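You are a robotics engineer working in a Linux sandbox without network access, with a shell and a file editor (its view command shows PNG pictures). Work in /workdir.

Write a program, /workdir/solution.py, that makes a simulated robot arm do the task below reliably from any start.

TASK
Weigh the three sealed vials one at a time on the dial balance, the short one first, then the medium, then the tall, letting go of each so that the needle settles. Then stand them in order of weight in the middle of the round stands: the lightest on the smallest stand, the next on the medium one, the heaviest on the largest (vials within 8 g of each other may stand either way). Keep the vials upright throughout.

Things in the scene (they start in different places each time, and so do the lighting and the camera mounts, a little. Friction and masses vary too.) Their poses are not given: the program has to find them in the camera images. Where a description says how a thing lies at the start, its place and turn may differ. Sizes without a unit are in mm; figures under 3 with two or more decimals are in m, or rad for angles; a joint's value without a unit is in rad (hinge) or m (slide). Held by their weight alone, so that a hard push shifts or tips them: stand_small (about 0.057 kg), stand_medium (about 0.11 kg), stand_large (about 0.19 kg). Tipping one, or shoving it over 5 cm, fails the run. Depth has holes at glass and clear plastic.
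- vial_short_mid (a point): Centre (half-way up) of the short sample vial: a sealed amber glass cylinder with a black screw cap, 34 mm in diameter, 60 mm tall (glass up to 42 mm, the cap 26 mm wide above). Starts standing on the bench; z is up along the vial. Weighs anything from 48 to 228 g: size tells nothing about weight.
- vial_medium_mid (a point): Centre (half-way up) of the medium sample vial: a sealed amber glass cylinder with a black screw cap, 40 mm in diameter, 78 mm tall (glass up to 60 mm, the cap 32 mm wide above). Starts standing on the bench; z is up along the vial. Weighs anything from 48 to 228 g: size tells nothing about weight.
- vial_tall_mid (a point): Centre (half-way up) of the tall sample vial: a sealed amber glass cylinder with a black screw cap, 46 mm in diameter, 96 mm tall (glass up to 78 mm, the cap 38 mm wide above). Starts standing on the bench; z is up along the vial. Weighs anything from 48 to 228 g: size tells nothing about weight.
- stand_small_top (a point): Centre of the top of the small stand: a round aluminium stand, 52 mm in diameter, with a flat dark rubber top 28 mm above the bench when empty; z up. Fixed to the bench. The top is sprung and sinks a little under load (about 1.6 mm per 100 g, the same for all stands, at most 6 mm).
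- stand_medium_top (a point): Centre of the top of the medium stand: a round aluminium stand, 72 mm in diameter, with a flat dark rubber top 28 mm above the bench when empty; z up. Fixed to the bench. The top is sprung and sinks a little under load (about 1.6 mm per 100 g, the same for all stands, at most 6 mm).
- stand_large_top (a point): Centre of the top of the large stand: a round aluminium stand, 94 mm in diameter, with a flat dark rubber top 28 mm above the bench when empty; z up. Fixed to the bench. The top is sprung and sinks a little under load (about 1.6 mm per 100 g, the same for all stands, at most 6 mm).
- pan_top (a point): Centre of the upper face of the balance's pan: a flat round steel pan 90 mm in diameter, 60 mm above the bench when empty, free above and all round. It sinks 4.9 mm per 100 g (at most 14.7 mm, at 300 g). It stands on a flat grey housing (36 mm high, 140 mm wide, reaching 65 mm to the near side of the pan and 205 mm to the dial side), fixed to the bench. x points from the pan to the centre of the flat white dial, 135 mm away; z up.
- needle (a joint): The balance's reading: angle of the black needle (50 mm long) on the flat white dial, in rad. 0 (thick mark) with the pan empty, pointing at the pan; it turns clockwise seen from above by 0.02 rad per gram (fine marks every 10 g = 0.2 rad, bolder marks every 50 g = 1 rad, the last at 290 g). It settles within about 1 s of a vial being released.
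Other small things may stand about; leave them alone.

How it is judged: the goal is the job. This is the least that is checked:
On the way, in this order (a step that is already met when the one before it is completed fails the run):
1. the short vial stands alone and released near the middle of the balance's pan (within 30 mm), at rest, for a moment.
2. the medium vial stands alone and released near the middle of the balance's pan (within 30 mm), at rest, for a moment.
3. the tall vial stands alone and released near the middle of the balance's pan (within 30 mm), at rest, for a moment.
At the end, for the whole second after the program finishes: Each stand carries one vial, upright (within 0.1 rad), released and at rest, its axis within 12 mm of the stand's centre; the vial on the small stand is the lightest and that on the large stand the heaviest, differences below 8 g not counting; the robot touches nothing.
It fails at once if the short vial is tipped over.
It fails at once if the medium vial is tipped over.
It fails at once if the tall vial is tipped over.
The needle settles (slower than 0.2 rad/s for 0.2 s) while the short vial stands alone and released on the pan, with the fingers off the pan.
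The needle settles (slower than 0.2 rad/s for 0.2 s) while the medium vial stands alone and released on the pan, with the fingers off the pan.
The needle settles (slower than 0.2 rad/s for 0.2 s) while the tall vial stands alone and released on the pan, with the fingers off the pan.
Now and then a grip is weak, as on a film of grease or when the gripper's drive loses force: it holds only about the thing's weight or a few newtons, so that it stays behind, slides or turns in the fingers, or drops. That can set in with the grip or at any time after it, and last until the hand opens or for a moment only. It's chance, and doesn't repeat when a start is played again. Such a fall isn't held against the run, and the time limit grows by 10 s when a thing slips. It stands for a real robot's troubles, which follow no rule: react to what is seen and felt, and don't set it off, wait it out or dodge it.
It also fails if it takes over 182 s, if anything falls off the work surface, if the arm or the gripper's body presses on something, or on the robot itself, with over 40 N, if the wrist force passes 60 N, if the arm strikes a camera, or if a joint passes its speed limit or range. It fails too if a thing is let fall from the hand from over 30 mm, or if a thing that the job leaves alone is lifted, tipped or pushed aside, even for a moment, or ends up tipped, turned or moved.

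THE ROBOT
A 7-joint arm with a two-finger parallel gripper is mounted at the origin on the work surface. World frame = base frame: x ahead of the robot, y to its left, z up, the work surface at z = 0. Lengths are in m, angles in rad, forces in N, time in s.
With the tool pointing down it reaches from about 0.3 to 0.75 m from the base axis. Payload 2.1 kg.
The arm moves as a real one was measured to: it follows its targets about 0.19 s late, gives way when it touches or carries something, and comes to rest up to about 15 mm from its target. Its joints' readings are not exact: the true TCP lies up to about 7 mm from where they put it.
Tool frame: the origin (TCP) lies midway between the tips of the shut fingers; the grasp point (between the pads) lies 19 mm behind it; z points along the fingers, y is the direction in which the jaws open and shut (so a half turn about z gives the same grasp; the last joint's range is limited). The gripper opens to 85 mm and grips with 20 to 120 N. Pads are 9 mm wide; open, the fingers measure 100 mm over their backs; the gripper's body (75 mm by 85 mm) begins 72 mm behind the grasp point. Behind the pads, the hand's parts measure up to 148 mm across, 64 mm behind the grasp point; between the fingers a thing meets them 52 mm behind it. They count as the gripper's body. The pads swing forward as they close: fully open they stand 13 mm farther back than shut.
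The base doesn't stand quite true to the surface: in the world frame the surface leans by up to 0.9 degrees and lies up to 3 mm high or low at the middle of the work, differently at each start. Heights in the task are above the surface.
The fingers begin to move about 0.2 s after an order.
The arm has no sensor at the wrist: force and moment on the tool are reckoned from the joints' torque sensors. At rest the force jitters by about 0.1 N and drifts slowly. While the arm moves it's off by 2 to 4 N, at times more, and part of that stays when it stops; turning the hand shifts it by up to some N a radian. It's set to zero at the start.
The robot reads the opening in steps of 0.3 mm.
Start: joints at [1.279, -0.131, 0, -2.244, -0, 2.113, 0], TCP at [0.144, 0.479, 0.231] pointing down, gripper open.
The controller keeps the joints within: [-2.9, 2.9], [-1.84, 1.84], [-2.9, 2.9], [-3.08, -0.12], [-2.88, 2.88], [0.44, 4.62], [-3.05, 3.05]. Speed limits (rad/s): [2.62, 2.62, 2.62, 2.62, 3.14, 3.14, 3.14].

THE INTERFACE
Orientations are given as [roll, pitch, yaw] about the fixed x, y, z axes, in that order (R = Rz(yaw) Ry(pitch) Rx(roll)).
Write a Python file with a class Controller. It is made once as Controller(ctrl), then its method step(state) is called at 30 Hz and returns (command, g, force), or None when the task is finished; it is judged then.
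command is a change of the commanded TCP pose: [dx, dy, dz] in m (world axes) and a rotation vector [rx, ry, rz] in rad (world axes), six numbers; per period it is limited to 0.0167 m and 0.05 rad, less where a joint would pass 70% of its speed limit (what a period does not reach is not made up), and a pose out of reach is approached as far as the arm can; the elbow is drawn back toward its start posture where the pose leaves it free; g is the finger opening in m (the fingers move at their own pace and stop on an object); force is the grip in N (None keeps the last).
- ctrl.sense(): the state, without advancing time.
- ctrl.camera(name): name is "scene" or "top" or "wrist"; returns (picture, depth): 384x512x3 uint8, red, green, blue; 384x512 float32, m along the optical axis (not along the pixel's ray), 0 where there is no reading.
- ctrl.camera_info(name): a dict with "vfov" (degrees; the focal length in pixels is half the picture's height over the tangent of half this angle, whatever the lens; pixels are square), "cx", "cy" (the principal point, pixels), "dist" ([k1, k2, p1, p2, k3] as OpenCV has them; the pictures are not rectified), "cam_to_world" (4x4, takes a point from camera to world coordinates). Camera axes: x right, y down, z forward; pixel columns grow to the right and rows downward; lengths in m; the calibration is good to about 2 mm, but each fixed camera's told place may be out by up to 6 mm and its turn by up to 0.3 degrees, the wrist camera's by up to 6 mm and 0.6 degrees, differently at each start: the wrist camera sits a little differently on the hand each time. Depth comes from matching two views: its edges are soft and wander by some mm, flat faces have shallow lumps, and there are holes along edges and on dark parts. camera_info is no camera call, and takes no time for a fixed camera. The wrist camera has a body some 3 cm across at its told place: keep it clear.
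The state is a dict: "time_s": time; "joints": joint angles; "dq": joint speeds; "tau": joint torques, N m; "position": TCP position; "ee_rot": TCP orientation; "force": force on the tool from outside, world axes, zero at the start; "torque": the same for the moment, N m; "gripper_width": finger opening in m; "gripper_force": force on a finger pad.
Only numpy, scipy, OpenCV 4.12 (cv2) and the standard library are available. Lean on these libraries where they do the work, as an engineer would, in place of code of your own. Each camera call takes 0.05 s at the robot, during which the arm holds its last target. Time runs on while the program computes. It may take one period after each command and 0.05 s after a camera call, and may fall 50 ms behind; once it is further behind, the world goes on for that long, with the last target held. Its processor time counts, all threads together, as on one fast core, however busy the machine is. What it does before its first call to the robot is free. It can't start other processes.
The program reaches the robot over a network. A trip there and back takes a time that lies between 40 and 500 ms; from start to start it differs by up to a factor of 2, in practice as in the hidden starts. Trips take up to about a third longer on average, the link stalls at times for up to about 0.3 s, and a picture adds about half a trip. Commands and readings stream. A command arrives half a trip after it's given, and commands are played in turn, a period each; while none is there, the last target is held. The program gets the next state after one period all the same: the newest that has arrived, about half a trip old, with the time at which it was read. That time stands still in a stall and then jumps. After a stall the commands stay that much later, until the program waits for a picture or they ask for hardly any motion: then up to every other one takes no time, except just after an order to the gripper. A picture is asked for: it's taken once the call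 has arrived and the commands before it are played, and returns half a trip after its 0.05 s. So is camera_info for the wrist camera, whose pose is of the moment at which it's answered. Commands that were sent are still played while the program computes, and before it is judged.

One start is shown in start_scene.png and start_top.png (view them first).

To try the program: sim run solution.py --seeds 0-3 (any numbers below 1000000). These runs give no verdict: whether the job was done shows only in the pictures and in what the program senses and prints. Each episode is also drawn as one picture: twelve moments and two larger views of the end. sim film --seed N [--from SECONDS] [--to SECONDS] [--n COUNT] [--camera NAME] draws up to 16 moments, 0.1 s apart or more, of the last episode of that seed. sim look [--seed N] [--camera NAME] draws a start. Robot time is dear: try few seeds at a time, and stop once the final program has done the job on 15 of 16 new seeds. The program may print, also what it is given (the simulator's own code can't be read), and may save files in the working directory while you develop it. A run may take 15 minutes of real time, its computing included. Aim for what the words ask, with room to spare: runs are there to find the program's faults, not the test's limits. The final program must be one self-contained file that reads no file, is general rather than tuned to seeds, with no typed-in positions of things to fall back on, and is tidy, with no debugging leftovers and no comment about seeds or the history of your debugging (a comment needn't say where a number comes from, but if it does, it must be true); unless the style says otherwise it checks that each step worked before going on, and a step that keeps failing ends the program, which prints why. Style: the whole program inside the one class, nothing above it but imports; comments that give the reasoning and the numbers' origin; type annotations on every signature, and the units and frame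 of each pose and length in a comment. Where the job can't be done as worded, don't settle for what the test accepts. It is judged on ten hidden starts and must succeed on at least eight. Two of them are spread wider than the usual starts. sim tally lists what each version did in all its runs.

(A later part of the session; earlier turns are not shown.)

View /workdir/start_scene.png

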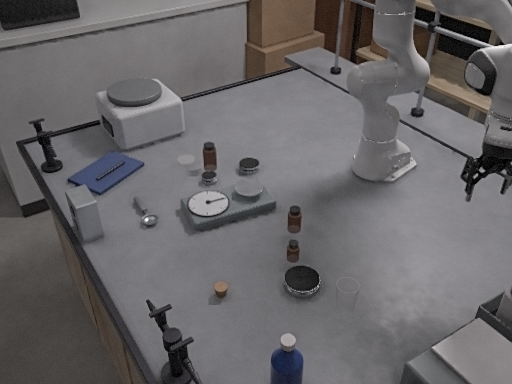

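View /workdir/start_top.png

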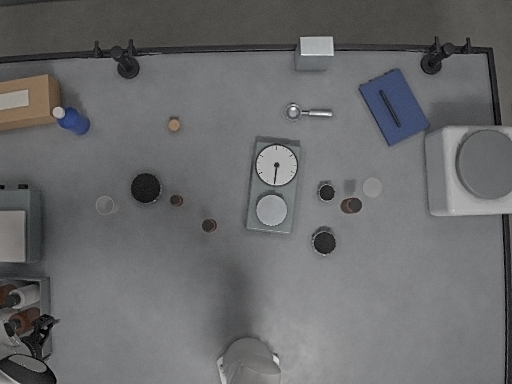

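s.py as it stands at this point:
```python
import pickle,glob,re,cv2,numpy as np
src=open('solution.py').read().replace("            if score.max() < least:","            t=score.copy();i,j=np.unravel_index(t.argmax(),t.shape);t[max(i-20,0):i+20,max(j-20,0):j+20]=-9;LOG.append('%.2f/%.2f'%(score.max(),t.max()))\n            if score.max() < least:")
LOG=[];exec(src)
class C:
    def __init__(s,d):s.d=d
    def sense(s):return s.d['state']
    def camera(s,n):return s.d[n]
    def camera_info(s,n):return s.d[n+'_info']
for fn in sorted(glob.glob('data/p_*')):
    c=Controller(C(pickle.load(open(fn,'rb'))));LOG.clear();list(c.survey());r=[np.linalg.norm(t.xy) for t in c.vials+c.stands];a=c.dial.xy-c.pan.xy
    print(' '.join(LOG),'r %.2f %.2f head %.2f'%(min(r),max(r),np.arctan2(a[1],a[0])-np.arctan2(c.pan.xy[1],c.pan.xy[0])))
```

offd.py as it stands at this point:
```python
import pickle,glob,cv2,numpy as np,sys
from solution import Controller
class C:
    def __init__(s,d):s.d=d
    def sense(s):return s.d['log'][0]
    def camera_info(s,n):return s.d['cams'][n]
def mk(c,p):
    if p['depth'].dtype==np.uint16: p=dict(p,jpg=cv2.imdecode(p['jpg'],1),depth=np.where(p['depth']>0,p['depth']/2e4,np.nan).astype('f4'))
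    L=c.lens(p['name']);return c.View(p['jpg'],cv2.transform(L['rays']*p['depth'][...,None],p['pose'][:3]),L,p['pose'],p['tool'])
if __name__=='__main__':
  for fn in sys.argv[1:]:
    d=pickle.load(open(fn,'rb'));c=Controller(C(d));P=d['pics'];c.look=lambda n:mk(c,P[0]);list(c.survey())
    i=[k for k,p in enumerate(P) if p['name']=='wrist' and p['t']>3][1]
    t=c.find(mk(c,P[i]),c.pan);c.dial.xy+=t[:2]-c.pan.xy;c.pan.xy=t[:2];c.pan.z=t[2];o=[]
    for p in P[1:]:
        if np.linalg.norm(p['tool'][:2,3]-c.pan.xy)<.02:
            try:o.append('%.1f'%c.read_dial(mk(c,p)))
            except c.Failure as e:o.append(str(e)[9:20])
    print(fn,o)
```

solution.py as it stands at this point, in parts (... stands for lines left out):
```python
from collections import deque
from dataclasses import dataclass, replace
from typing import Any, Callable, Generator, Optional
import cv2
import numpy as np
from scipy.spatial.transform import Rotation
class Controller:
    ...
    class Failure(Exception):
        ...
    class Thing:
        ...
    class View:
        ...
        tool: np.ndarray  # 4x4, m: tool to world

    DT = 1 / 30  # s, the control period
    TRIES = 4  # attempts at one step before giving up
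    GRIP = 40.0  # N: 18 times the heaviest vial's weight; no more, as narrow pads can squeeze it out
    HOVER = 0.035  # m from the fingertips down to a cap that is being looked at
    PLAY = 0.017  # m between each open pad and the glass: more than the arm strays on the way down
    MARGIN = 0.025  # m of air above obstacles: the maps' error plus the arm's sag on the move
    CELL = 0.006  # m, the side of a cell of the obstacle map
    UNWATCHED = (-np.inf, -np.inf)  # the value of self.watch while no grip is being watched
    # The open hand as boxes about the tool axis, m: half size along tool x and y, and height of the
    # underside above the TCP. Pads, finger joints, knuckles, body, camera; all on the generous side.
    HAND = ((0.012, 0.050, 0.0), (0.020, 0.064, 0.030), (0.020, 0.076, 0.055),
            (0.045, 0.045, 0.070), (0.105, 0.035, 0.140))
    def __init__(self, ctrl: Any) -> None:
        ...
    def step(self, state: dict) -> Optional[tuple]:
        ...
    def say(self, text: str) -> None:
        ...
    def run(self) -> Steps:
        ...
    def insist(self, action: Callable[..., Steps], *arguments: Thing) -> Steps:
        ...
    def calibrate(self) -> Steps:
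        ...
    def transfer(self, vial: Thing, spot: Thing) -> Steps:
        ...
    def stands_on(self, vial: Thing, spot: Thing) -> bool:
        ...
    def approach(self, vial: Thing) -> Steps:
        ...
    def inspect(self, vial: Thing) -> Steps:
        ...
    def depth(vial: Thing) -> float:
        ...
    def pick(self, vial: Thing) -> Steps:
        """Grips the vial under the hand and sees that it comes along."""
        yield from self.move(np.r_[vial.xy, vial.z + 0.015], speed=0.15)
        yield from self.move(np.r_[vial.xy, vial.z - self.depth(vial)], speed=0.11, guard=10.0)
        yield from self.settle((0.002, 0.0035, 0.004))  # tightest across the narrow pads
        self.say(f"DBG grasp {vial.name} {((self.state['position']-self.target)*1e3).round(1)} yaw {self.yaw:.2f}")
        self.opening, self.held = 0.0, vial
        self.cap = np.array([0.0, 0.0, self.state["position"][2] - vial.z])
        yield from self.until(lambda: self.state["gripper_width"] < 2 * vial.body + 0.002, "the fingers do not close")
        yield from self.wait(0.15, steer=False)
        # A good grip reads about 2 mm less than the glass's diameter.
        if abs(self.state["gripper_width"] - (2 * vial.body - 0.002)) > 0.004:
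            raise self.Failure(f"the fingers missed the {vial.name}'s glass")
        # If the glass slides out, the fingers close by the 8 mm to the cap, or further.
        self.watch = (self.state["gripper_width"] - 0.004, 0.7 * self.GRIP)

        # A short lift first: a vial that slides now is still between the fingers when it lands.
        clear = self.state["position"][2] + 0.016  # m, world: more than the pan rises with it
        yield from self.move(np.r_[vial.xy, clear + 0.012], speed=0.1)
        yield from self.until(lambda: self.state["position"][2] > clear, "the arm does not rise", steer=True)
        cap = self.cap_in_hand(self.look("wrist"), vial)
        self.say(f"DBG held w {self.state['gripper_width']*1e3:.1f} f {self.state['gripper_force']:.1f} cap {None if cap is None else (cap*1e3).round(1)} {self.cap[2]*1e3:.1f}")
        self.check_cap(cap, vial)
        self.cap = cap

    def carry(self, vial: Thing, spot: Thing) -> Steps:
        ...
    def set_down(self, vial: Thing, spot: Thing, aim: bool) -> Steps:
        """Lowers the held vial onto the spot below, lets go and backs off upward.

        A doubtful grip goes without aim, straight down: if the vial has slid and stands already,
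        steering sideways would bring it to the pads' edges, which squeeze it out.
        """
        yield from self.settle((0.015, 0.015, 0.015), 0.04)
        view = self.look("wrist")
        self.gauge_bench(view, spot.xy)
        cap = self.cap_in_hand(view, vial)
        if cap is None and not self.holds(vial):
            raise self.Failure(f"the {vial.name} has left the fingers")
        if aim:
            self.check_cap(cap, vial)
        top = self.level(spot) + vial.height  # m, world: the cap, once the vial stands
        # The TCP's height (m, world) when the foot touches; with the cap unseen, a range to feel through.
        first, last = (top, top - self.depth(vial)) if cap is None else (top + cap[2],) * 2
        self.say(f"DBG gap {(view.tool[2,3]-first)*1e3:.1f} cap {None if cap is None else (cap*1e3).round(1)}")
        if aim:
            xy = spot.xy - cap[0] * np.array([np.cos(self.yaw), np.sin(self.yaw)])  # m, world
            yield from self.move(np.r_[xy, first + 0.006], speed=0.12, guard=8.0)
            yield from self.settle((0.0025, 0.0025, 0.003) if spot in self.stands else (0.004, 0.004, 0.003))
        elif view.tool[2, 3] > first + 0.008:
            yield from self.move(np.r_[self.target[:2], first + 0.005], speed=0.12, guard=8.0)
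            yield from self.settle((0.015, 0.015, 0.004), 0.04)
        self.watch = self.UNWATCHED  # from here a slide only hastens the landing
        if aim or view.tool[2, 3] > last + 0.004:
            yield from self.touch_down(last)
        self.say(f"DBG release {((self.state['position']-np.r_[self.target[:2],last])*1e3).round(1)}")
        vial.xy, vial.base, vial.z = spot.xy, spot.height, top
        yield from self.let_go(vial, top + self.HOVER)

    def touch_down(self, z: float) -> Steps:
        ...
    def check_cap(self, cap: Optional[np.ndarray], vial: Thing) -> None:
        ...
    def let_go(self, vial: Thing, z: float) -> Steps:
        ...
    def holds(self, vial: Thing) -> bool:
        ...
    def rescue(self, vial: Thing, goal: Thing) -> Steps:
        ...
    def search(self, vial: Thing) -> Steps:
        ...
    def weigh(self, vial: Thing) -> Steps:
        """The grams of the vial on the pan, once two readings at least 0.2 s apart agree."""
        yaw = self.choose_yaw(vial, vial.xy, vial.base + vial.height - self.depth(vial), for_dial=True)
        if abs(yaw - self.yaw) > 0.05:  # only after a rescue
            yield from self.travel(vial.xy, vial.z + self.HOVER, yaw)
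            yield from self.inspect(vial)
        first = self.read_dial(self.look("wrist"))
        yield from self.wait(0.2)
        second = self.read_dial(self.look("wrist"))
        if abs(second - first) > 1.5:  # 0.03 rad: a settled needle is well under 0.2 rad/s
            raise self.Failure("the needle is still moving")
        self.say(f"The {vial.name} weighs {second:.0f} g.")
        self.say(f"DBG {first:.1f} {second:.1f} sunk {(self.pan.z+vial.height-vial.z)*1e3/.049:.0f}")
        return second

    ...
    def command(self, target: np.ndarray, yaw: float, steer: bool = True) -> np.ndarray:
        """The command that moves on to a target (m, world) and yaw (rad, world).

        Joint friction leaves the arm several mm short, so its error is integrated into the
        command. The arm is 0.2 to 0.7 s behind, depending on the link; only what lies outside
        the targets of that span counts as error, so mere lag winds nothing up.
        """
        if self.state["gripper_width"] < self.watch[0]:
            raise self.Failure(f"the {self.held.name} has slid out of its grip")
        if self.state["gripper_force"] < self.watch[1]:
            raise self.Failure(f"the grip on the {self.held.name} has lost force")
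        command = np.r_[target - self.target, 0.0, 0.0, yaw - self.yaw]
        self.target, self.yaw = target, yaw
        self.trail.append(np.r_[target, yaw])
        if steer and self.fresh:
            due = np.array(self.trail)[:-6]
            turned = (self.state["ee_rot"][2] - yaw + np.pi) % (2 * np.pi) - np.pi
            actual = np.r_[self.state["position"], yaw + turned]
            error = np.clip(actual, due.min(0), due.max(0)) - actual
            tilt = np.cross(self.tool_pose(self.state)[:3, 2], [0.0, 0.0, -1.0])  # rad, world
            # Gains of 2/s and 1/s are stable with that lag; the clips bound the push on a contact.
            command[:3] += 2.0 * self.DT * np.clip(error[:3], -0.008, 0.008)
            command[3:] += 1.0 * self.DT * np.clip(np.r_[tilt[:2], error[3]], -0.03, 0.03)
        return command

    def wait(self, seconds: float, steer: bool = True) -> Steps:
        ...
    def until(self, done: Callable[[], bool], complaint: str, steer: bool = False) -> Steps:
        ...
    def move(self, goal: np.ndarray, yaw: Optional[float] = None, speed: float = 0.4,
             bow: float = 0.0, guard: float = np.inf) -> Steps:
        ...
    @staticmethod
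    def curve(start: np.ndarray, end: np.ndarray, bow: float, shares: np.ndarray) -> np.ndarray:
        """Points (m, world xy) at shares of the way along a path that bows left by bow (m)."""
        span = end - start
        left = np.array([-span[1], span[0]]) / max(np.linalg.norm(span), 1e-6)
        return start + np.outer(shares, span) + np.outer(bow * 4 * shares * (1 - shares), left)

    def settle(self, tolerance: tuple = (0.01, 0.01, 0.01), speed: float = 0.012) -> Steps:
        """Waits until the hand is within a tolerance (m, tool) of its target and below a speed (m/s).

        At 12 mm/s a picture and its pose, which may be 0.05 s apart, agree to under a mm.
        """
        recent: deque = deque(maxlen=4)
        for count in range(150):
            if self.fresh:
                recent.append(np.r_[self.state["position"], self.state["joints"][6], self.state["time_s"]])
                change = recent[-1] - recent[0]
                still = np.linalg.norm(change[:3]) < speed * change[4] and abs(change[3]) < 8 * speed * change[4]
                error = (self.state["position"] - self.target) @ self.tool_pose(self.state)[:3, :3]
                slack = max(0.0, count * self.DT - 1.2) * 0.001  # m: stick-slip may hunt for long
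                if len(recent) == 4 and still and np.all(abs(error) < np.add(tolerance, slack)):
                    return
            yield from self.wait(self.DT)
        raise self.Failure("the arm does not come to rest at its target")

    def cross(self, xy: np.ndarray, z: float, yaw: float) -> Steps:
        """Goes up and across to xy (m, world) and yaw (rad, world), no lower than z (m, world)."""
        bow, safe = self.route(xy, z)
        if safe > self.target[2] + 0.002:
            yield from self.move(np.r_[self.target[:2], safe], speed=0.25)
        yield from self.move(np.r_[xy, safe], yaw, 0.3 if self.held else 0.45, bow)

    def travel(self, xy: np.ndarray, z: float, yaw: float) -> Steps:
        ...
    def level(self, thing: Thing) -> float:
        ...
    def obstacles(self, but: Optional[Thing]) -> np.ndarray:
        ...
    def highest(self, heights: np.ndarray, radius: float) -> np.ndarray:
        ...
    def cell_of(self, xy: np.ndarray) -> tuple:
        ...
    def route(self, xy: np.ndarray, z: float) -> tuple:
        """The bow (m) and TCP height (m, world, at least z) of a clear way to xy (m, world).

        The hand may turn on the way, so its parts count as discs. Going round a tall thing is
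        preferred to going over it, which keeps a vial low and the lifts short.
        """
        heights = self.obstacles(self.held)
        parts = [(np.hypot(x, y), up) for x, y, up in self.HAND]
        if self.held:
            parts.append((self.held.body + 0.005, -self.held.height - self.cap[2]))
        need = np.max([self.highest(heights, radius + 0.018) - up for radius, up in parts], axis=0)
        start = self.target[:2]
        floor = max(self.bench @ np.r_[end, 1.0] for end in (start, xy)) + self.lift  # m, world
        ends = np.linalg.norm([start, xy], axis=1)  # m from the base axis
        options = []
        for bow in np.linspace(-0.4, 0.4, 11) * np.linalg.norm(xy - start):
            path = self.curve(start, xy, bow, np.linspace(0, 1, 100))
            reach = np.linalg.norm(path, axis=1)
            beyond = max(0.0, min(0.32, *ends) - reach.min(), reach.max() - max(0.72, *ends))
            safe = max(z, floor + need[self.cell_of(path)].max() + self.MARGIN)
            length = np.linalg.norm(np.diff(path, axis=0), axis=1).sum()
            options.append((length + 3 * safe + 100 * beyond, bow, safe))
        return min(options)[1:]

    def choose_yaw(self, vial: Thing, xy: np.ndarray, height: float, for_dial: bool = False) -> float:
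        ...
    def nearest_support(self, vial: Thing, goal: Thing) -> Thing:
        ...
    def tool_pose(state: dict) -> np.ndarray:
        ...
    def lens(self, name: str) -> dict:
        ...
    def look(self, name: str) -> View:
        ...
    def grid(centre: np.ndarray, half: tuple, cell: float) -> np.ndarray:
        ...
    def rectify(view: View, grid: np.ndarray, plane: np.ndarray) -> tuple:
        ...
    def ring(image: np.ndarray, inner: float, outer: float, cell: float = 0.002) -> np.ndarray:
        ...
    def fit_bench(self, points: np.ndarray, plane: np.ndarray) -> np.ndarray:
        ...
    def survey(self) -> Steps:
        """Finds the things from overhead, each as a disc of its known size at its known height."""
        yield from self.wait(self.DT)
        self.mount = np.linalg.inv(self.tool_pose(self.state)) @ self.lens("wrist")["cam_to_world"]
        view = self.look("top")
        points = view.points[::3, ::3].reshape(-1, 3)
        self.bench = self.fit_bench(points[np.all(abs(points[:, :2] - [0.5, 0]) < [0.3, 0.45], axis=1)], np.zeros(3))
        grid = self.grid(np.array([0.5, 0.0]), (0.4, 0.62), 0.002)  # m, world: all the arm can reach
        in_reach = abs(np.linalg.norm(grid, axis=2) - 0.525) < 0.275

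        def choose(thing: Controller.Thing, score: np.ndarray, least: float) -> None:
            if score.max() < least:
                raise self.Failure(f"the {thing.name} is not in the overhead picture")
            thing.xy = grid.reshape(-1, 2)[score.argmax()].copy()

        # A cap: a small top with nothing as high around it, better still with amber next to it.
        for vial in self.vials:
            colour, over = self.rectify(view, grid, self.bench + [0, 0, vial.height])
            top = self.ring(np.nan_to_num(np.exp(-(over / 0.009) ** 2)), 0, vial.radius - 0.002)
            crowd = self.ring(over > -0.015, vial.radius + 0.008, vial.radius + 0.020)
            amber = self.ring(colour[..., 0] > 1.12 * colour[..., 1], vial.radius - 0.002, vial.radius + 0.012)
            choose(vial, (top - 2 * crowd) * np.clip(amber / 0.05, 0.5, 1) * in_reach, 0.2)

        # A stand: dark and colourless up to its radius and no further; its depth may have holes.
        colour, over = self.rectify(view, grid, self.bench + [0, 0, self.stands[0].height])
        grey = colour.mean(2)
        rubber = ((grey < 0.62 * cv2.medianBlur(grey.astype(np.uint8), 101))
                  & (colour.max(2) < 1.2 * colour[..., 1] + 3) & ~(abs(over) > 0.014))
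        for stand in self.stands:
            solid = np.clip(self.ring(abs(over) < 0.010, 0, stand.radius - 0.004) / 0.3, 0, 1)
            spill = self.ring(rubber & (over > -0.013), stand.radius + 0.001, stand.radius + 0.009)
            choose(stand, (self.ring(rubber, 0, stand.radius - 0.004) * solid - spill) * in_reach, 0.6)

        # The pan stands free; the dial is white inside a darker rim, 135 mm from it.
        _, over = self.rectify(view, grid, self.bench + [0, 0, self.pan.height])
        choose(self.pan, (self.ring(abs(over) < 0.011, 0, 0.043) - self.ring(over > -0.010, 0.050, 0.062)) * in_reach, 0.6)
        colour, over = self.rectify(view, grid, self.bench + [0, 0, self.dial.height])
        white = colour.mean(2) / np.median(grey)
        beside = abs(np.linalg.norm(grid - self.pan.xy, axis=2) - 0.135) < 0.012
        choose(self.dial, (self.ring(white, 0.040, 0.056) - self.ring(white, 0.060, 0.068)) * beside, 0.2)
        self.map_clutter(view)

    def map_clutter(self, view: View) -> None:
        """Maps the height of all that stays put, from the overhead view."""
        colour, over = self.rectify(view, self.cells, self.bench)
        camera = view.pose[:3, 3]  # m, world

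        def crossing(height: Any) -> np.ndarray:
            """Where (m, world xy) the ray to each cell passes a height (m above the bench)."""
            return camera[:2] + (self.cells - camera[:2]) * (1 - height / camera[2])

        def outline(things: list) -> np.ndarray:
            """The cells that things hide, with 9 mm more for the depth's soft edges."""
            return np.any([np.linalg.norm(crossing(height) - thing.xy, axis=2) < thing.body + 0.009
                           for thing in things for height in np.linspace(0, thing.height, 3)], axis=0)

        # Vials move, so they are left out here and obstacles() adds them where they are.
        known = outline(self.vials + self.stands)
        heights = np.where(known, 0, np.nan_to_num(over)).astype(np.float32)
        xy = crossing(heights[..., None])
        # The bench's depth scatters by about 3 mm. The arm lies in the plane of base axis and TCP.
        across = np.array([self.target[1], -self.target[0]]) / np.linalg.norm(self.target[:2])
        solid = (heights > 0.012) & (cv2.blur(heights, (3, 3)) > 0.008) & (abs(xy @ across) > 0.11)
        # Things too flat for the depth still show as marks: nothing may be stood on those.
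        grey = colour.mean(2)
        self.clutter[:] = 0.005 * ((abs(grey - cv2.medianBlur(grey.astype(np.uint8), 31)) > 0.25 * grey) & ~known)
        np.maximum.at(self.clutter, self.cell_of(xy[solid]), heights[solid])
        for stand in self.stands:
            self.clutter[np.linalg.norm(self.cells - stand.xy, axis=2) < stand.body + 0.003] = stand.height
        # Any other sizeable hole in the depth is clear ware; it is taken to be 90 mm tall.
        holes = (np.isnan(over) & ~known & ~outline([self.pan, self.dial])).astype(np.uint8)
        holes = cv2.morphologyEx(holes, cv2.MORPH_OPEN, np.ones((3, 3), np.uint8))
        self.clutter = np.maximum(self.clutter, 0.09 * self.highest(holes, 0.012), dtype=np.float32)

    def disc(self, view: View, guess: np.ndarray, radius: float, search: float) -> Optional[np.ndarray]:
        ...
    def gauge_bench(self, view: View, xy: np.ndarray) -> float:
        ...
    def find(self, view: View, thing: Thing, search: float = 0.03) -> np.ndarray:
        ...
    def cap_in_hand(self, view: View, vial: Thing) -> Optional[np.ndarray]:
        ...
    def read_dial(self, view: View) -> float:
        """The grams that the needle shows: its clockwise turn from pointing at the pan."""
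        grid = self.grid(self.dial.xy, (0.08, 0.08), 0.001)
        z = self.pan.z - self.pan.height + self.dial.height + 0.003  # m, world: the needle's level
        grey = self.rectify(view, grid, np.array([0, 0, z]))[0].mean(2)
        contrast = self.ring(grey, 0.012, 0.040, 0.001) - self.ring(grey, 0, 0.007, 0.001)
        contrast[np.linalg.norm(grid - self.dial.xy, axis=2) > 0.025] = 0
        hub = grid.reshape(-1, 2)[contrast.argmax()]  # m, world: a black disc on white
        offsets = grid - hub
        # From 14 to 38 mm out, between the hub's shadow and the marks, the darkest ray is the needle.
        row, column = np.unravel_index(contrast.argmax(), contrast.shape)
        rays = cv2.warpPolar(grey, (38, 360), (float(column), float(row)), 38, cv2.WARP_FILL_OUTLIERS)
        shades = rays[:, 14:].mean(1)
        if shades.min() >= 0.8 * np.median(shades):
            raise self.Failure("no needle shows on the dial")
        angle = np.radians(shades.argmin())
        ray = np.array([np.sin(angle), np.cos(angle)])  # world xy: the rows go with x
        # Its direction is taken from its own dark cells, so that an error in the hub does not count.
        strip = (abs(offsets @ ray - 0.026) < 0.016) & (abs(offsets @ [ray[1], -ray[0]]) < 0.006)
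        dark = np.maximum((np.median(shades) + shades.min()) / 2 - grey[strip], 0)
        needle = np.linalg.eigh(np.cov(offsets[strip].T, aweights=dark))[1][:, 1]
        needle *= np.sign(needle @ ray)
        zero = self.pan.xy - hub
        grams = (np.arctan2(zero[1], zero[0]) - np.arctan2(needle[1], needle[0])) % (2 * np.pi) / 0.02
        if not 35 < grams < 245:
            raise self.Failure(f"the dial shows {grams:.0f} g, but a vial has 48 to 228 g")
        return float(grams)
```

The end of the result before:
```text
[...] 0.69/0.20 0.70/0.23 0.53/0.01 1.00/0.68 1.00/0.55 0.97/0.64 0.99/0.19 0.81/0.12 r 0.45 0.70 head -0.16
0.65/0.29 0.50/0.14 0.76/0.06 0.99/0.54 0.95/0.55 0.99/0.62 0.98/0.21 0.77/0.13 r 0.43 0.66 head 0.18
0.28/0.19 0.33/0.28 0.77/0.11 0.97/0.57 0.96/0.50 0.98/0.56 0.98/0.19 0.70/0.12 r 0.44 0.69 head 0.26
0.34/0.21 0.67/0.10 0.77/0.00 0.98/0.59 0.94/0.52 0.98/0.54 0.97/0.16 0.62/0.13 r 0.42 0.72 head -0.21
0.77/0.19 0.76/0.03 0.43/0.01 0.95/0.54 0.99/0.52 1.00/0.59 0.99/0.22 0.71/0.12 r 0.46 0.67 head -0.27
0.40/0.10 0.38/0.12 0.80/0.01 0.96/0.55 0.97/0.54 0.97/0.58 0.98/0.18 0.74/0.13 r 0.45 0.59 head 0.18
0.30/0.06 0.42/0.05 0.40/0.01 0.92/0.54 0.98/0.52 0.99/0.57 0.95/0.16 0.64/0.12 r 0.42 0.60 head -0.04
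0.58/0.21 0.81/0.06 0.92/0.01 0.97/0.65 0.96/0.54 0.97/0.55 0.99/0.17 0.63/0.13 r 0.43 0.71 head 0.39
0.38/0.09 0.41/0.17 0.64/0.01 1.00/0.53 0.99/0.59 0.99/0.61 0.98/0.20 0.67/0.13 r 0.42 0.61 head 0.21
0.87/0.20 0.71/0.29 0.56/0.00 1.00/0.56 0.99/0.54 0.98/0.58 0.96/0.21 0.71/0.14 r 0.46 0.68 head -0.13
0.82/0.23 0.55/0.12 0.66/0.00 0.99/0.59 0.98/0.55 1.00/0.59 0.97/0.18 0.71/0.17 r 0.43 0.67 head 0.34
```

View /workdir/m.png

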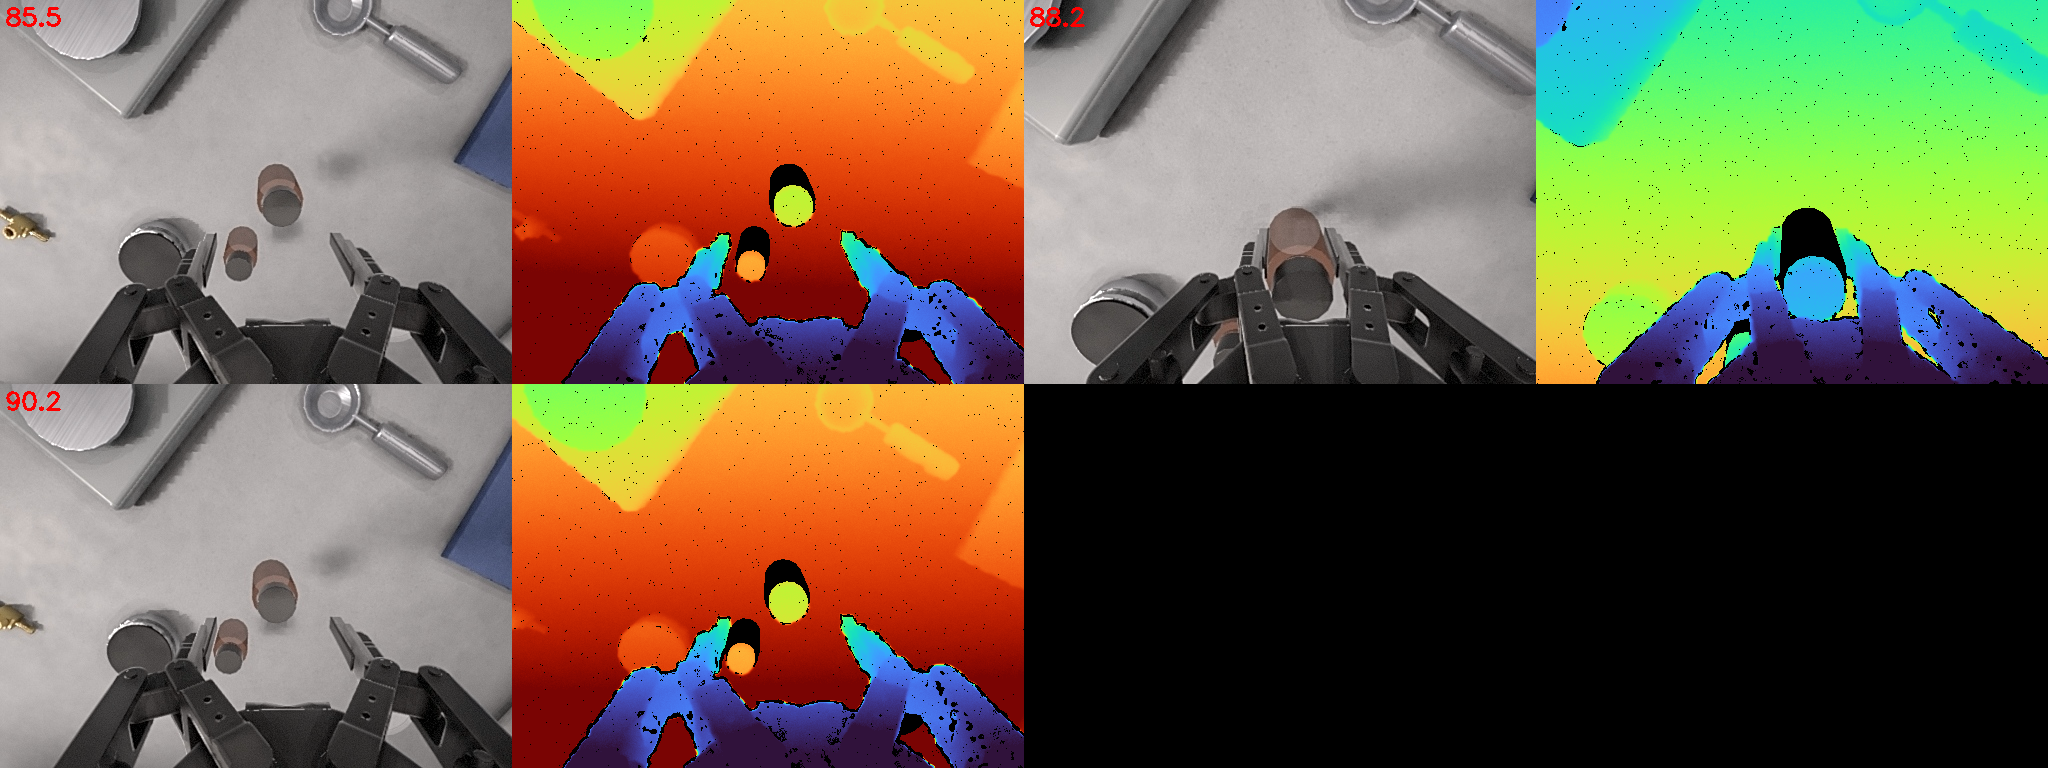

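```bash
cd /workdir; cat > s2.py <<'E'
import pickle,glob,cv2,numpy as np
from solution import Controller
class C:
    def __init__(s,d):s.d=d
    def sense(s):return s.d['state']
    def camera(s,n):return s.d[n]
    def camera_info(s,n):return s.d[n+'_info']
rows=[]
for fn in sorted(glob.glob('data/p_*')+glob.glob('old/p_*')):
    c=Controller(C(pickle.load(open(fn,'rb'))));list(c.survey());view=c.look('top');grid=c.grid(np.array([.5,0]),(.4,.62),.002);reach=abs(np.linalg.norm(grid,axis=2)-.525)<.275;o=''
    for v in c.vials:
        col,over=c.rectify(view,grid,c.bench+[0,0,v.height]);r=v.radius
        top=c.ring(np.nan_to_num(np.exp(-(over/.009)**2)),0,r-.002);crowd=c.ring(over>-.015,r+.008,r+.02)
        amber=c.ring(col[...,0]>1.12*col[...,1],r-.002,r+.012);hole=c.ring(np.isnan(over),r-.002,r+.012)
        sc=(top-2*crowd)*reach;d=np.linalg.norm(grid-v.xy,axis=2);a=np.unravel_index((sc*(d<.02)).argmax(),d.shape);b=np.unravel_index((sc*(d>.04)).argmax(),d.shape)
        who=[x.name[0] for x in c.vials if np.linalg.norm(x.xy-grid[b])<.04] or ['%.2f,%.2f'%tuple(grid[b])]
        h=np.nanmedian(over[np.linalg.norm(grid-grid[a],axis=2)<.6*r])
        o+='| %.2f a%.2f h%.2f z%+3.0f / %.2f h%.2f %-10s'%(sc[a],amber[a],hole[a],h*1e3,sc[b],hole[b],who[0])
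    print(o)
E
python3 s2.py
```

```text
| 0.67 a0.01 h0.37 z -1 / 0.20 h0.35 m         | 0.64 a0.00 h0.45 z +1 / 0.11 h0.31 t         | 0.84 a-0.00 h0.50 z +1 / 0.02 h0.36 m         
| 0.81 a0.20 h0.30 z -1 / 0.15 h0.14 m         | 0.91 a0.32 h0.37 z +0 / 0.10 h0.36 t         | 0.89 a0.29 h0.53 z -1 / 0.01 h0.35 m         
| 0.90 a0.08 h0.42 z -0 / 0.17 h0.01 0.50,0.62 | 0.86 a0.08 h0.38 z +1 / 0.20 h0.03 0.21,0.62 | 0.69 a0.22 h0.47 z -1 / 0.14 h0.05 0.21,0.62 
| 0.78 a0.30 h0.33 z -1 / 0.24 h0.29 m         | 0.80 a0.35 h0.40 z -2 / 0.20 h0.38 t         | 0.72 a0.41 h0.52 z -0 / 0.01 h0.33 m         
| 0.86 a0.00 h0.34 z -1 / 0.27 h0.00 0.25,0.62 | 0.82 a0.06 h0.36 z +2 / 0.15 h0.37 t         | 0.77 a0.00 h0.43 z -0 / 0.03 h0.38 m         
| 0.74 a0.04 h0.41 z -1 / 0.27 h0.38 m         | 0.63 a0.00 h0.47 z -1 / 0.09 h0.37 t         | 0.72 a0.16 h0.55 z +3 / 0.02 h0.02 0.22,0.62 
| 0.67 a0.08 h0.39 z -2 / 0.30 h0.35 m         | 0.66 a0.09 h0.45 z -1 / 0.12 h0.35 t         | 0.79 a0.01 h0.31 z -0 / 0.00 h0.31 m         
| 0.76 a0.01 h0.26 z -0 / 0.23 h0.00 0.50,0.62 | 0.70 a0.22 h0.39 z -1 / 0.17 h0.39 t         | 0.73 a0.16 h0.57 z -2 / 0.03 h0.04 0.22,0.62 
| 0.69 a0.24 h0.41 z -4 / 0.22 h0.28 m         | 0.68 a0.19 h0.43 z +0 / 0.24 h0.30 t         | 0.71 a0.03 h0.29 z -1 / 0.01 h0.04 0.21,0.62 
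| 0.82 a0.14 h0.40 z +1 / 0.22 h0.29 m         | 0.74 a0.19 h0.38 z +2 / 0.18 h0.36 t         | 0.78 a0.32 h0.48 z -2 / 0.02 h0.33 m         
| 0.75 a0.04 h0.36 z -1 / 0.23 h0.33 m         | 0.77 a0.14 h0.43 z +1 / 0.19 h0.31 t         | 0.78 a0.04 h0.36 z +2 / 0.07 h0.00 0.22,0.62 
| 0.76 a0.17 h0.34 z -2 / 0.20 h0.26 m         | 0.84 a0.28 h0.46 z +1 / 0.18 h0.26 t         | 0.76 a0.30 h0.45 z +1 / 0.02 h0.36 m         
| 0.72 a0.02 h0.28 z -1 / 0.11 h0.36 m         | 0.84 a0.05 h0.41 z +2 / 0.12 h0.35 t         | 0.85 a0.21 h0.47 z -2 / 0.02 h0.28 m         
| 0.68 a0.16 h0.41 z -3 / 0.20 h0.22 m         | 0.81 a0.21 h0.43 z +0 / 0.10 h0.31 t         | 0.88 a0.13 h0.44 z +2 / 0.01 h0.34 m         
| 0.83 a0.00 h0.37 z -2 / 0.12 h0.25 m         | 0.85 a0.00 h0.42 z -0 / 0.22 h0.26 t         | 0.70 a0.03 h0.44 z -2 / 0.02 h0.35 m         
| 0.66 a0.09 h0.43 z -1 / 0.13 h0.35 m         | 0.83 a-0.00 h0.37 z +1 / 0.11 h0.27 t         | 0.78 a0.20 h0.38 z -2 / 0.03 h0.25 m         
| 0.74 a0.17 h0.33 z -2 / 0.23 h0.20 m         | 0.76 a0.29 h0.45 z -2 / 0.12 h0.41 t         | 0.80 a0.08 h0.44 z -0 / 0.01 h0.33 m         
| 0.69 a-0.00 h0.31 z -0 / 0.23 h0.30 m         | 0.65 a-0.00 h0.29 z -2 / 0.21 h0.41 t         | 0.63 a0.00 h0.48 z -3 / 0.00 h0.15 m         
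| 0.81 a0.07 h0.31 z +1 / 0.20 h0.35 m         | 0.73 a0.17 h0.47 z +1 / 0.20 h0.36 t         | 0.67 a0.24 h0.45 z -1 / 0.01 h0.31 m         
| 0.69 a0.21 h0.43 z -2 / 0.20 h0.30 m         | 0.70 a0.24 h0.40 z -1 / 0.23 h0.34 t         | 0.53 a0.23 h0.46 z -3 / 0.01 h0.32 m         
| 0.65 a0.30 h0.41 z -4 / 0.29 h0.52 m         | 0.50 a0.24 h0.43 z -5 / 0.14 h0.30 t         | 0.76 a0.23 h0.40 z -1 / 0.07 h0.01 0.22,0.62 
| 0.56 a0.00 h0.33 z -4 / 0.38 h0.07 0.34,0.62 | 0.67 a0.00 h0.46 z +0 / 0.31 h0.10 0.21,0.62 | 0.77 a0.08 h0.48 z -1 / 0.11 h0.14 0.21,0.62 
| 0.67 a0.00 h0.29 z -3 / 0.21 h0.32 m         | 0.67 a0.19 h0.33 z -3 / 0.12 h0.30 t         | 0.77 a0.15 h0.49 z +0 / 0.00 h0.29 m         
| 0.77 a0.06 h0.35 z -3 / 0.19 h0.32 m         | 0.76 a0.14 h0.42 z -1 / 0.06 h0.32 t         | 0.87 a0.00 h0.35 z +2 / 0.01 h0.27 m         
| 0.80 a0.01 h0.38 z +2 / 0.20 h0.28 m         | 0.76 a0.01 h0.37 z -0 / 0.12 h0.37 t         | 0.80 a0.14 h0.51 z -2 / 0.01 h0.23 m         
| 0.60 a0.00 h0.38 z -3 / 0.13 h0.26 m         | 0.84 a0.00 h0.37 z +0 / 0.10 h0.32 t         | 0.80 a-0.00 h0.42 z -1 / 0.01 h0.35 m         
| 0.58 a0.22 h0.42 z -4 / 0.21 h0.29 m         | 0.81 a0.30 h0.41 z -0 / 0.06 h0.32 t         | 0.92 a0.34 h0.47 z +1 / 0.01 h0.32 m         
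| 0.76 a0.00 h0.32 z +1 / 0.17 h0.26 m         | 0.82 a0.01 h0.42 z +1 / 0.17 h0.45 t         | 0.64 a0.14 h0.46 z -1 / 0.02 h0.32 m         
| 0.87 a0.27 h0.40 z +0 / 0.20 h0.25 m         | 0.71 a0.35 h0.41 z -1 / 0.29 h0.48 t         | 0.56 a0.30 h0.56 z -5 / 0.00 h0.34 m         
| 0.82 a0.28 h0.37 z +0 / 0.23 h0.38 m         | 0.55 a0.31 h0.47 z -4 / 0.12 h0.34 t         | 0.66 a0.19 h0.36 z -0 / 0.00 h0.05 0.21,0.62 
| 0.80 a-0.00 h0.32 z -1 / 0.20 h0.28 m         | 0.80 a-0.00 h0.38 z +1 / 0.11 h0.34 t         | 0.83 a0.20 h0.51 z -1 / 0.02 h0.23 m         
| 0.77 a0.33 h0.40 z -2 / 0.21 h0.34 m         | 0.69 a0.34 h0.46 z -2 / 0.12 h0.39 t         | 0.79 a0.30 h0.48 z -2 / 0.01 h0.32 m         
| 0.74 a0.19 h0.36 z -2 / 0.20 h0.30 m         | 0.78 a0.17 h0.37 z +1 / 0.08 h0.33 t         | 0.86 a0.19 h0.50 z +0 / 0.01 h0.26 m         
| 0.72 a-0.00 h0.29 z +0 / 0.19 h0.28 m         | 0.81 a0.00 h0.31 z +3 / 0.22 h0.40 t         | 0.70 a0.16 h0.53 z -2 / 0.04 h0.15 0.21,0.62 
| 0.73 a0.16 h0.42 z -0 / 0.21 h0.29 m         | 0.75 a0.06 h0.39 z -2 / 0.16 h0.32 t         | 0.80 a-0.00 h0.38 z +0 / 0.01 h0.33 m         
| 0.56 a0.00 h0.28 z -5 / 0.20 h0.37 m         | 0.77 a0.05 h0.49 z -2 / 0.12 h0.36 t         | 0.82 a0.10 h0.40 z -2 / 0.01 h0.33 m         
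| 0.78 a0.00 h0.36 z -2 / 0.19 h0.30 m         | 0.72 a0.02 h0.38 z -2 / 0.17 h0.34 t         | 0.67 a-0.00 h0.42 z -2 / 0.01 h0.26 m         
| 0.68 a0.00 h0.28 z +0 / 0.14 h0.31 m         | 0.84 a0.24 h0.49 z +2 / 0.14 h0.24 t         | 0.80 a0.17 h0.43 z -1 / 0.03 h0.40 m         
| 0.79 a0.00 h0.34 z +2 / 0.21 h0.32 m         | 0.78 a0.01 h0.32 z -1 / 0.08 h0.46 t         | 0.87 a0.16 h0.47 z +2 / 0.01 h0.06 0.22,0.62 
| 0.50 a0.16 h0.36 z -5 / 0.21 h0.23 m         | 0.84 a0.24 h0.41 z -0 / 0.09 h0.31 t         | 0.89 a0.27 h0.49 z +1 / 0.01 h0.36 m         
| 0.86 a0.07 h0.34 z +2 / 0.16 h0.30 m         | 0.81 a0.15 h0.43 z -2 / 0.21 h0.31 t         | 0.70 a0.21 h0.47 z -2 / 0.03 h0.10 0.22,0.62 
| 0.57 a0.02 h0.35 z -4 / 0.17 h0.37 m         | 0.81 a0.17 h0.43 z -1 / 0.13 h0.29 t         | 0.78 a0.23 h0.45 z -2 / 0.01 h0.30 m
```

```bash
cd /workdir; python3 - <<'E'
s=open('solution.py').read()
def between(a,b,new):
    global s
    i=s.index(a);j=s.index(b,i);s=s[:i]+new+s[j:]
def rep(a,b):
    global s
    assert s.count(a)==1,a
    s=s.replace(a,b)
between("        # A cap: a small top","        # A stand: dark",'''        # A cap: a small top with nothing as high around it, next to the hole that glass leaves.
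        free = in_reach
        for vial in reversed(self.vials):
            _, over = self.rectify(view, grid, self.bench + [0, 0, vial.height])
            top = self.ring(np.nan_to_num(np.exp(-(over / 0.009) ** 2)), 0, vial.radius - 0.002)
            crowd = self.ring(over > -0.015, vial.radius + 0.008, vial.radius + 0.020)
            glass = self.ring(np.isnan(over), vial.radius - 0.002, vial.radius + 0.012)
            choose(vial, (top - 2 * crowd) * np.clip(glass / 0.2, 0.3, 1) * free, 0.2)
            free = free & (np.linalg.norm(grid - vial.xy, axis=2) > vial.body + 0.012)

''')
rep("0.7 * self.GRIP)","0.85 * self.GRIP)")
rep('''        # If the glass slides out, the fingers close by the 8 mm to the cap, or further.
''','''        # A sound grip keeps the ordered force. If the glass slides out, the fingers close by 8 mm or more.
''')
rep("radius + 0.018) - up","radius + 0.026) - up")
rep('''        need = np.max(''','''        # At speed the arm strays up to 18 mm from its path, and the map is some mm out.
        need = np.max(''')
rep("MARGIN = 0.025  # m of air above obstacles: the maps' error plus the arm's sag on the move","MARGIN = 0.027  # m of air above obstacles: the map's error plus the arm's 11 mm of sag on the move")
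rep('''        for stand in self.stands:
            self.clutter[np.linalg.norm(self.cells - stand.xy, axis=2) < stand.body + 0.003] = stand.height''','''        for support in self.stands + [self.pan]:
            self.clutter[np.linalg.norm(self.cells - support.xy, axis=2) < support.body + 0.003] = support.height''')
rep("known = outline(self.vials + self.stands)","known = outline(self.vials + self.stands)")
rep('''            # Gains of 2/s''','''            tilt -= np.clip(tilt, -0.005, 0.005)  # chasing the last of it would only shift the TCP
            # Gains of 2/s''')
between("    def settle(","    def cross(",'''    def settle(self, tolerance: tuple = (0.01, 0.01, 0.01), speed: float = 0.012, states: int = 4) -> Steps:
        """Waits until the hand is within a tolerance (m, tool) of its target and, over a number of
        states, below a speed (m/s). At 12 mm/s a picture and its pose agree to under a mm."""
        recent: deque = deque(maxlen=states)
        for count in range(180):
            if self.fresh:
                # The turning hand counts with the camera's lever, about 0.1 m.
                recent.append(np.r_[self.state["position"], 0.1 * self.state["joints"][6], self.state["time_s"]])
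                spread = np.ptp(recent, axis=0)
                error = (self.state["position"] - self.target) @ self.tool_pose(self.state)[:3, :3]
                slack = max(0.0, count * self.DT - 1.5) * 0.001  # m: stick-slip may hunt for long
                still = len(recent) == states and np.linalg.norm(spread[:4]) < speed * spread[4] + slack / 2
                if still and np.all(abs(error) < np.add(tolerance, slack)):
                    return
            yield from self.wait(self.DT)
        raise self.Failure("the arm does not come to rest at its target")

''')
rep('''        yield from self.settle((0.002, 0.0035, 0.004))  # tightest across the narrow pads
''','''        # Tightest across the narrow pads, and truly at rest, for the fingers take 0.5 s to arrive.
        yield from self.settle((0.0015, 0.004, 0.004), 0.005, 9)
''')
between("        yaw = self.choose_yaw(vial, vial.xy, vial.base + vial.height - self.depth(vial), for_dial","        first = self.read_dial(",'''        if np.cos(self.dial_yaws - self.yaw).max() < 0.99:  # a rescue has left the hand turned
            yaw = self.choose_yaw(vial, vial.xy, vial.base + vial.height, for_dial=True)
            yield from self.travel(vial.xy, vial.z + self.HOVER, yaw)
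            yield from self.inspect(vial)
''')
rep('''        self.say(f"DBG grasp''','''        self.say(f"DBG grasp''')
rep('''        self.watch = self.UNWATCHED  # from here''','''        self.watch = self.UNWATCHED  # from here''')
open('solution.py','w').write(s)
E
python3 s.py | cut -c1-32 | paste - - - -; cat > f.py <<'E'
from offd import *
import solution
src=open('solution.py').read().replace("        if shades.min() >= 0.8","        LOG.append((shades.min()/np.median(shades),np.sort(np.roll(shades,180-shades.argmin())[np.r_[0:160,200:360]])[0]/np.median(shades),np.median(shades),contrast.max()/np.median(shades)))\n        if shades.min() >= 0.8");LOG=[];exec(src)
for fn in sys.argv[1:]:
    d=pickle.load(open(fn,'rb'));c=Controller(C(d));P=d['pics'];c.look=lambda n:mk(c,P[0]);list(c.survey())
    i=[k for k,p in enumerate(P) if p['name']=='wrist' and p['t']>3][1]
    t=c.find(mk(c,P[i]),c.pan);c.dial.xy+=t[:2]-c.pan.xy;c.pan.xy=t[:2];c.pan.z=t[2];LOG.clear()
    for t,m in d['msgs']:
        if 'weighs' in m: c.read_dial(mk(c,min(P,key=lambda p:abs(p['t']-t-.1))))
    print(fn,np.round(LOG,2).tolist())
E
python3 f.py $(grep saved o.txt | awk '{print "data/r_"$2".pkl"}') data/r_0.43_-0.21.pkl data/r_0.42_0.05.pkl data/r_0.52_0.33.pkl data/r_0.67* data/r_0.49* data/r_0.48*
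```

```text
0.84/0.02 0.64/0.01 0.67/0.01 0.	0.89/0.01 0.91/0.01 0.81/0.03 0.	0.69/0.12 0.86/0.08 0.90/0.05 0.	0.72/0.01 0.80/0.01 0.78/0.00 0.
0.77/0.03 0.82/0.01 0.86/0.08 0.	0.72/0.02 0.63/0.02 0.74/0.02 0.	0.79/0.00 0.66/0.00 0.67/0.01 0.	0.73/0.01 0.70/0.02 0.76/0.07 0.
0.71/0.01 0.68/0.02 0.69/0.04 0.	0.78/0.02 0.74/0.01 0.82/0.01 0.	0.78/0.06 0.77/0.06 0.75/0.03 1.	0.76/0.02 0.84/0.05 0.76/0.01 0.
0.85/0.02 0.84/0.01 0.72/0.02 0.	0.88/0.01 0.81/0.00 0.68/0.02 0.	0.70/0.02 0.85/0.01 0.83/0.01 0.	0.78/0.03 0.83/0.01 0.66/0.01 0.
0.80/0.01 0.76/0.00 0.74/0.05 0.	0.63/0.00 0.65/0.01 0.69/0.01 0.	0.67/0.01 0.73/0.02 0.81/0.00 1.	0.53/0.01 0.70/0.01 0.69/0.15 1.
0.76/0.06 0.50/0.04 0.65/0.05 0.	0.77/0.11 0.67/0.16 0.56/0.13 0.	0.77/0.00 0.67/0.02 0.67/0.02 0.	0.87/0.01 0.76/0.00 0.77/0.00 0.
0.80/0.01 0.76/0.01 0.80/0.01 0.	0.80/0.01 0.84/0.01 0.60/0.01 0.	0.92/0.01 0.81/0.01 0.58/0.03 0.	0.64/0.02 0.82/0.01 0.76/0.03 1.
0.56/0.00 0.71/0.02 0.87/0.02 1.	0.66/0.00 0.55/0.01 0.82/0.02 0.		
data/r_0.44_-0.07.pkl [[0.3799999952316284, 0.9900000095367432, 198.99000549316406, 0.6399999856948853], [0.4399999976158142, 0.9599999785423279, 205.35000610351562, 0.41999998688697815], [0.4399999976158142, 0.9900000095367432, 204.3300018310547, 0.4399999976158142]]
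data/r_0.52_-0.27.pkl [[0.4099999964237213, 0.9900000095367432, 188.7100067138672, 0.5699999928474426], [0.3400000035762787, 0.9800000190734863, 187.0399932861328, 0.5699999928474426], [0.3199999928474426, 0.9700000286102295, 188.92999267578125, 0.5699999928474426]]
data/r_0.46_-0.22.pkl [[0.23999999463558197, 0.9700000286102295, 211.6699981689453, 0.6600000262260437], [0.23000000417232513, 0.9800000190734863, 211.8800048828125, 0.6600000262260437], [0.25, 0.9800000190734863, 211.6199951171875, 0.6499999761581421]]
data/r_0.54_-0.17.pkl [[0.3400000035762787, 0.9700000286102295, 199.75, 0.6100000143051147], [0.3100000023841858, 0.9800000190734863, 199.4199981689453, 0.5899999737739563], [0.3499999940395355, 0.9800000190734863, 201.2899932861328, 0.6000000238418579]]
data/r_0.51_-0.20.pkl [[0.3799999952316284, 0.9800000190734863, 211.8800048828125, 0.6000000238418579], [0.3199999928474426, 0.9800000190734863, 211.88999938964844, 0.6000000238418579], [0.33000001311302185, 0.9800000190734863, 206.97000122070312, 0.6000000238418579]]
data/r_0.53_0.42.pkl [[0.38999998569488525, 0.9599999785423279, 208.72000122070312, 0.5099999904632568], [0.4099999964237213, 0.9800000190734863, 208.85000610351562, 0.5199999809265137], [0.4099999964237213, 0.9800000190734863, 206.92999267578125, 0.5199999809265137]]
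data/r_0.43_-0.21.pkl [[0.46000000834465027, 0.9800000190734863, 193.9199981689453, 0.4699999988079071], [0.4399999976158142, 0.9800000190734863, 193.7899932861328, 0.47999998927116394], [0.4399999976158142, 0.9800000190734863, 193.85000610351562, 0.47999998927116394]]
data/r_0.42_0.05.pkl [[0.3100000023841858, 0.9700000286102295, 176.17999267578125, 0.6299999952316284], [0.27000001072883606, 0.9599999785423279, 179.8000030517578, 0.6299999952316284], [0.30000001192092896, 0.9700000286102295, 177.25999450683594, 0.6399999856948853]]
data/r_0.52_0.33.pkl [[0.3700000047683716, 0.9200000166893005, 201.35000610351562, 0.5099999904632568], [0.38999998569488525, 0.9900000095367432, 197.72999572753906, 0.5199999809265137], [0.38999998569488525, 0.9300000071525574, 197.49000549316406, 0.5099999904632568]]
data/r_0.67_0.21.pkl [[0.3100000023841858, 0.9800000190734863, 217.47000122070312, 0.6200000047683716], [0.2800000011920929, 0.9800000190734863, 219.44000244140625, 0.6200000047683716], [0.2800000011920929, 0.9800000190734863, 218.91000366210938, 0.6299999952316284]]
data/r_0.49_0.10.pkl [[0.28999999165534973, 0.949999988079071, 199.13999938964844, 0.6399999856948853], [0.27000001072883606, 0.949999988079071, 196.14999389648438, 0.6499999761581421], [0.25999999046325684, 0.9800000190734863, 197.35000610351562, 0.6499999761581421]]
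data/r_0.48_-0.38.pkl [[0.49000000953674316, 0.9800000190734863, 215.4499969482422, 0.44999998807907104], [0.49000000953674316, 0.9900000095367432, 215.80999755859375, 0.44999998807907104], [0.4699999988079071, 0.9900000095367432, 215.8800048828125, 0.46000000834465027]]
```

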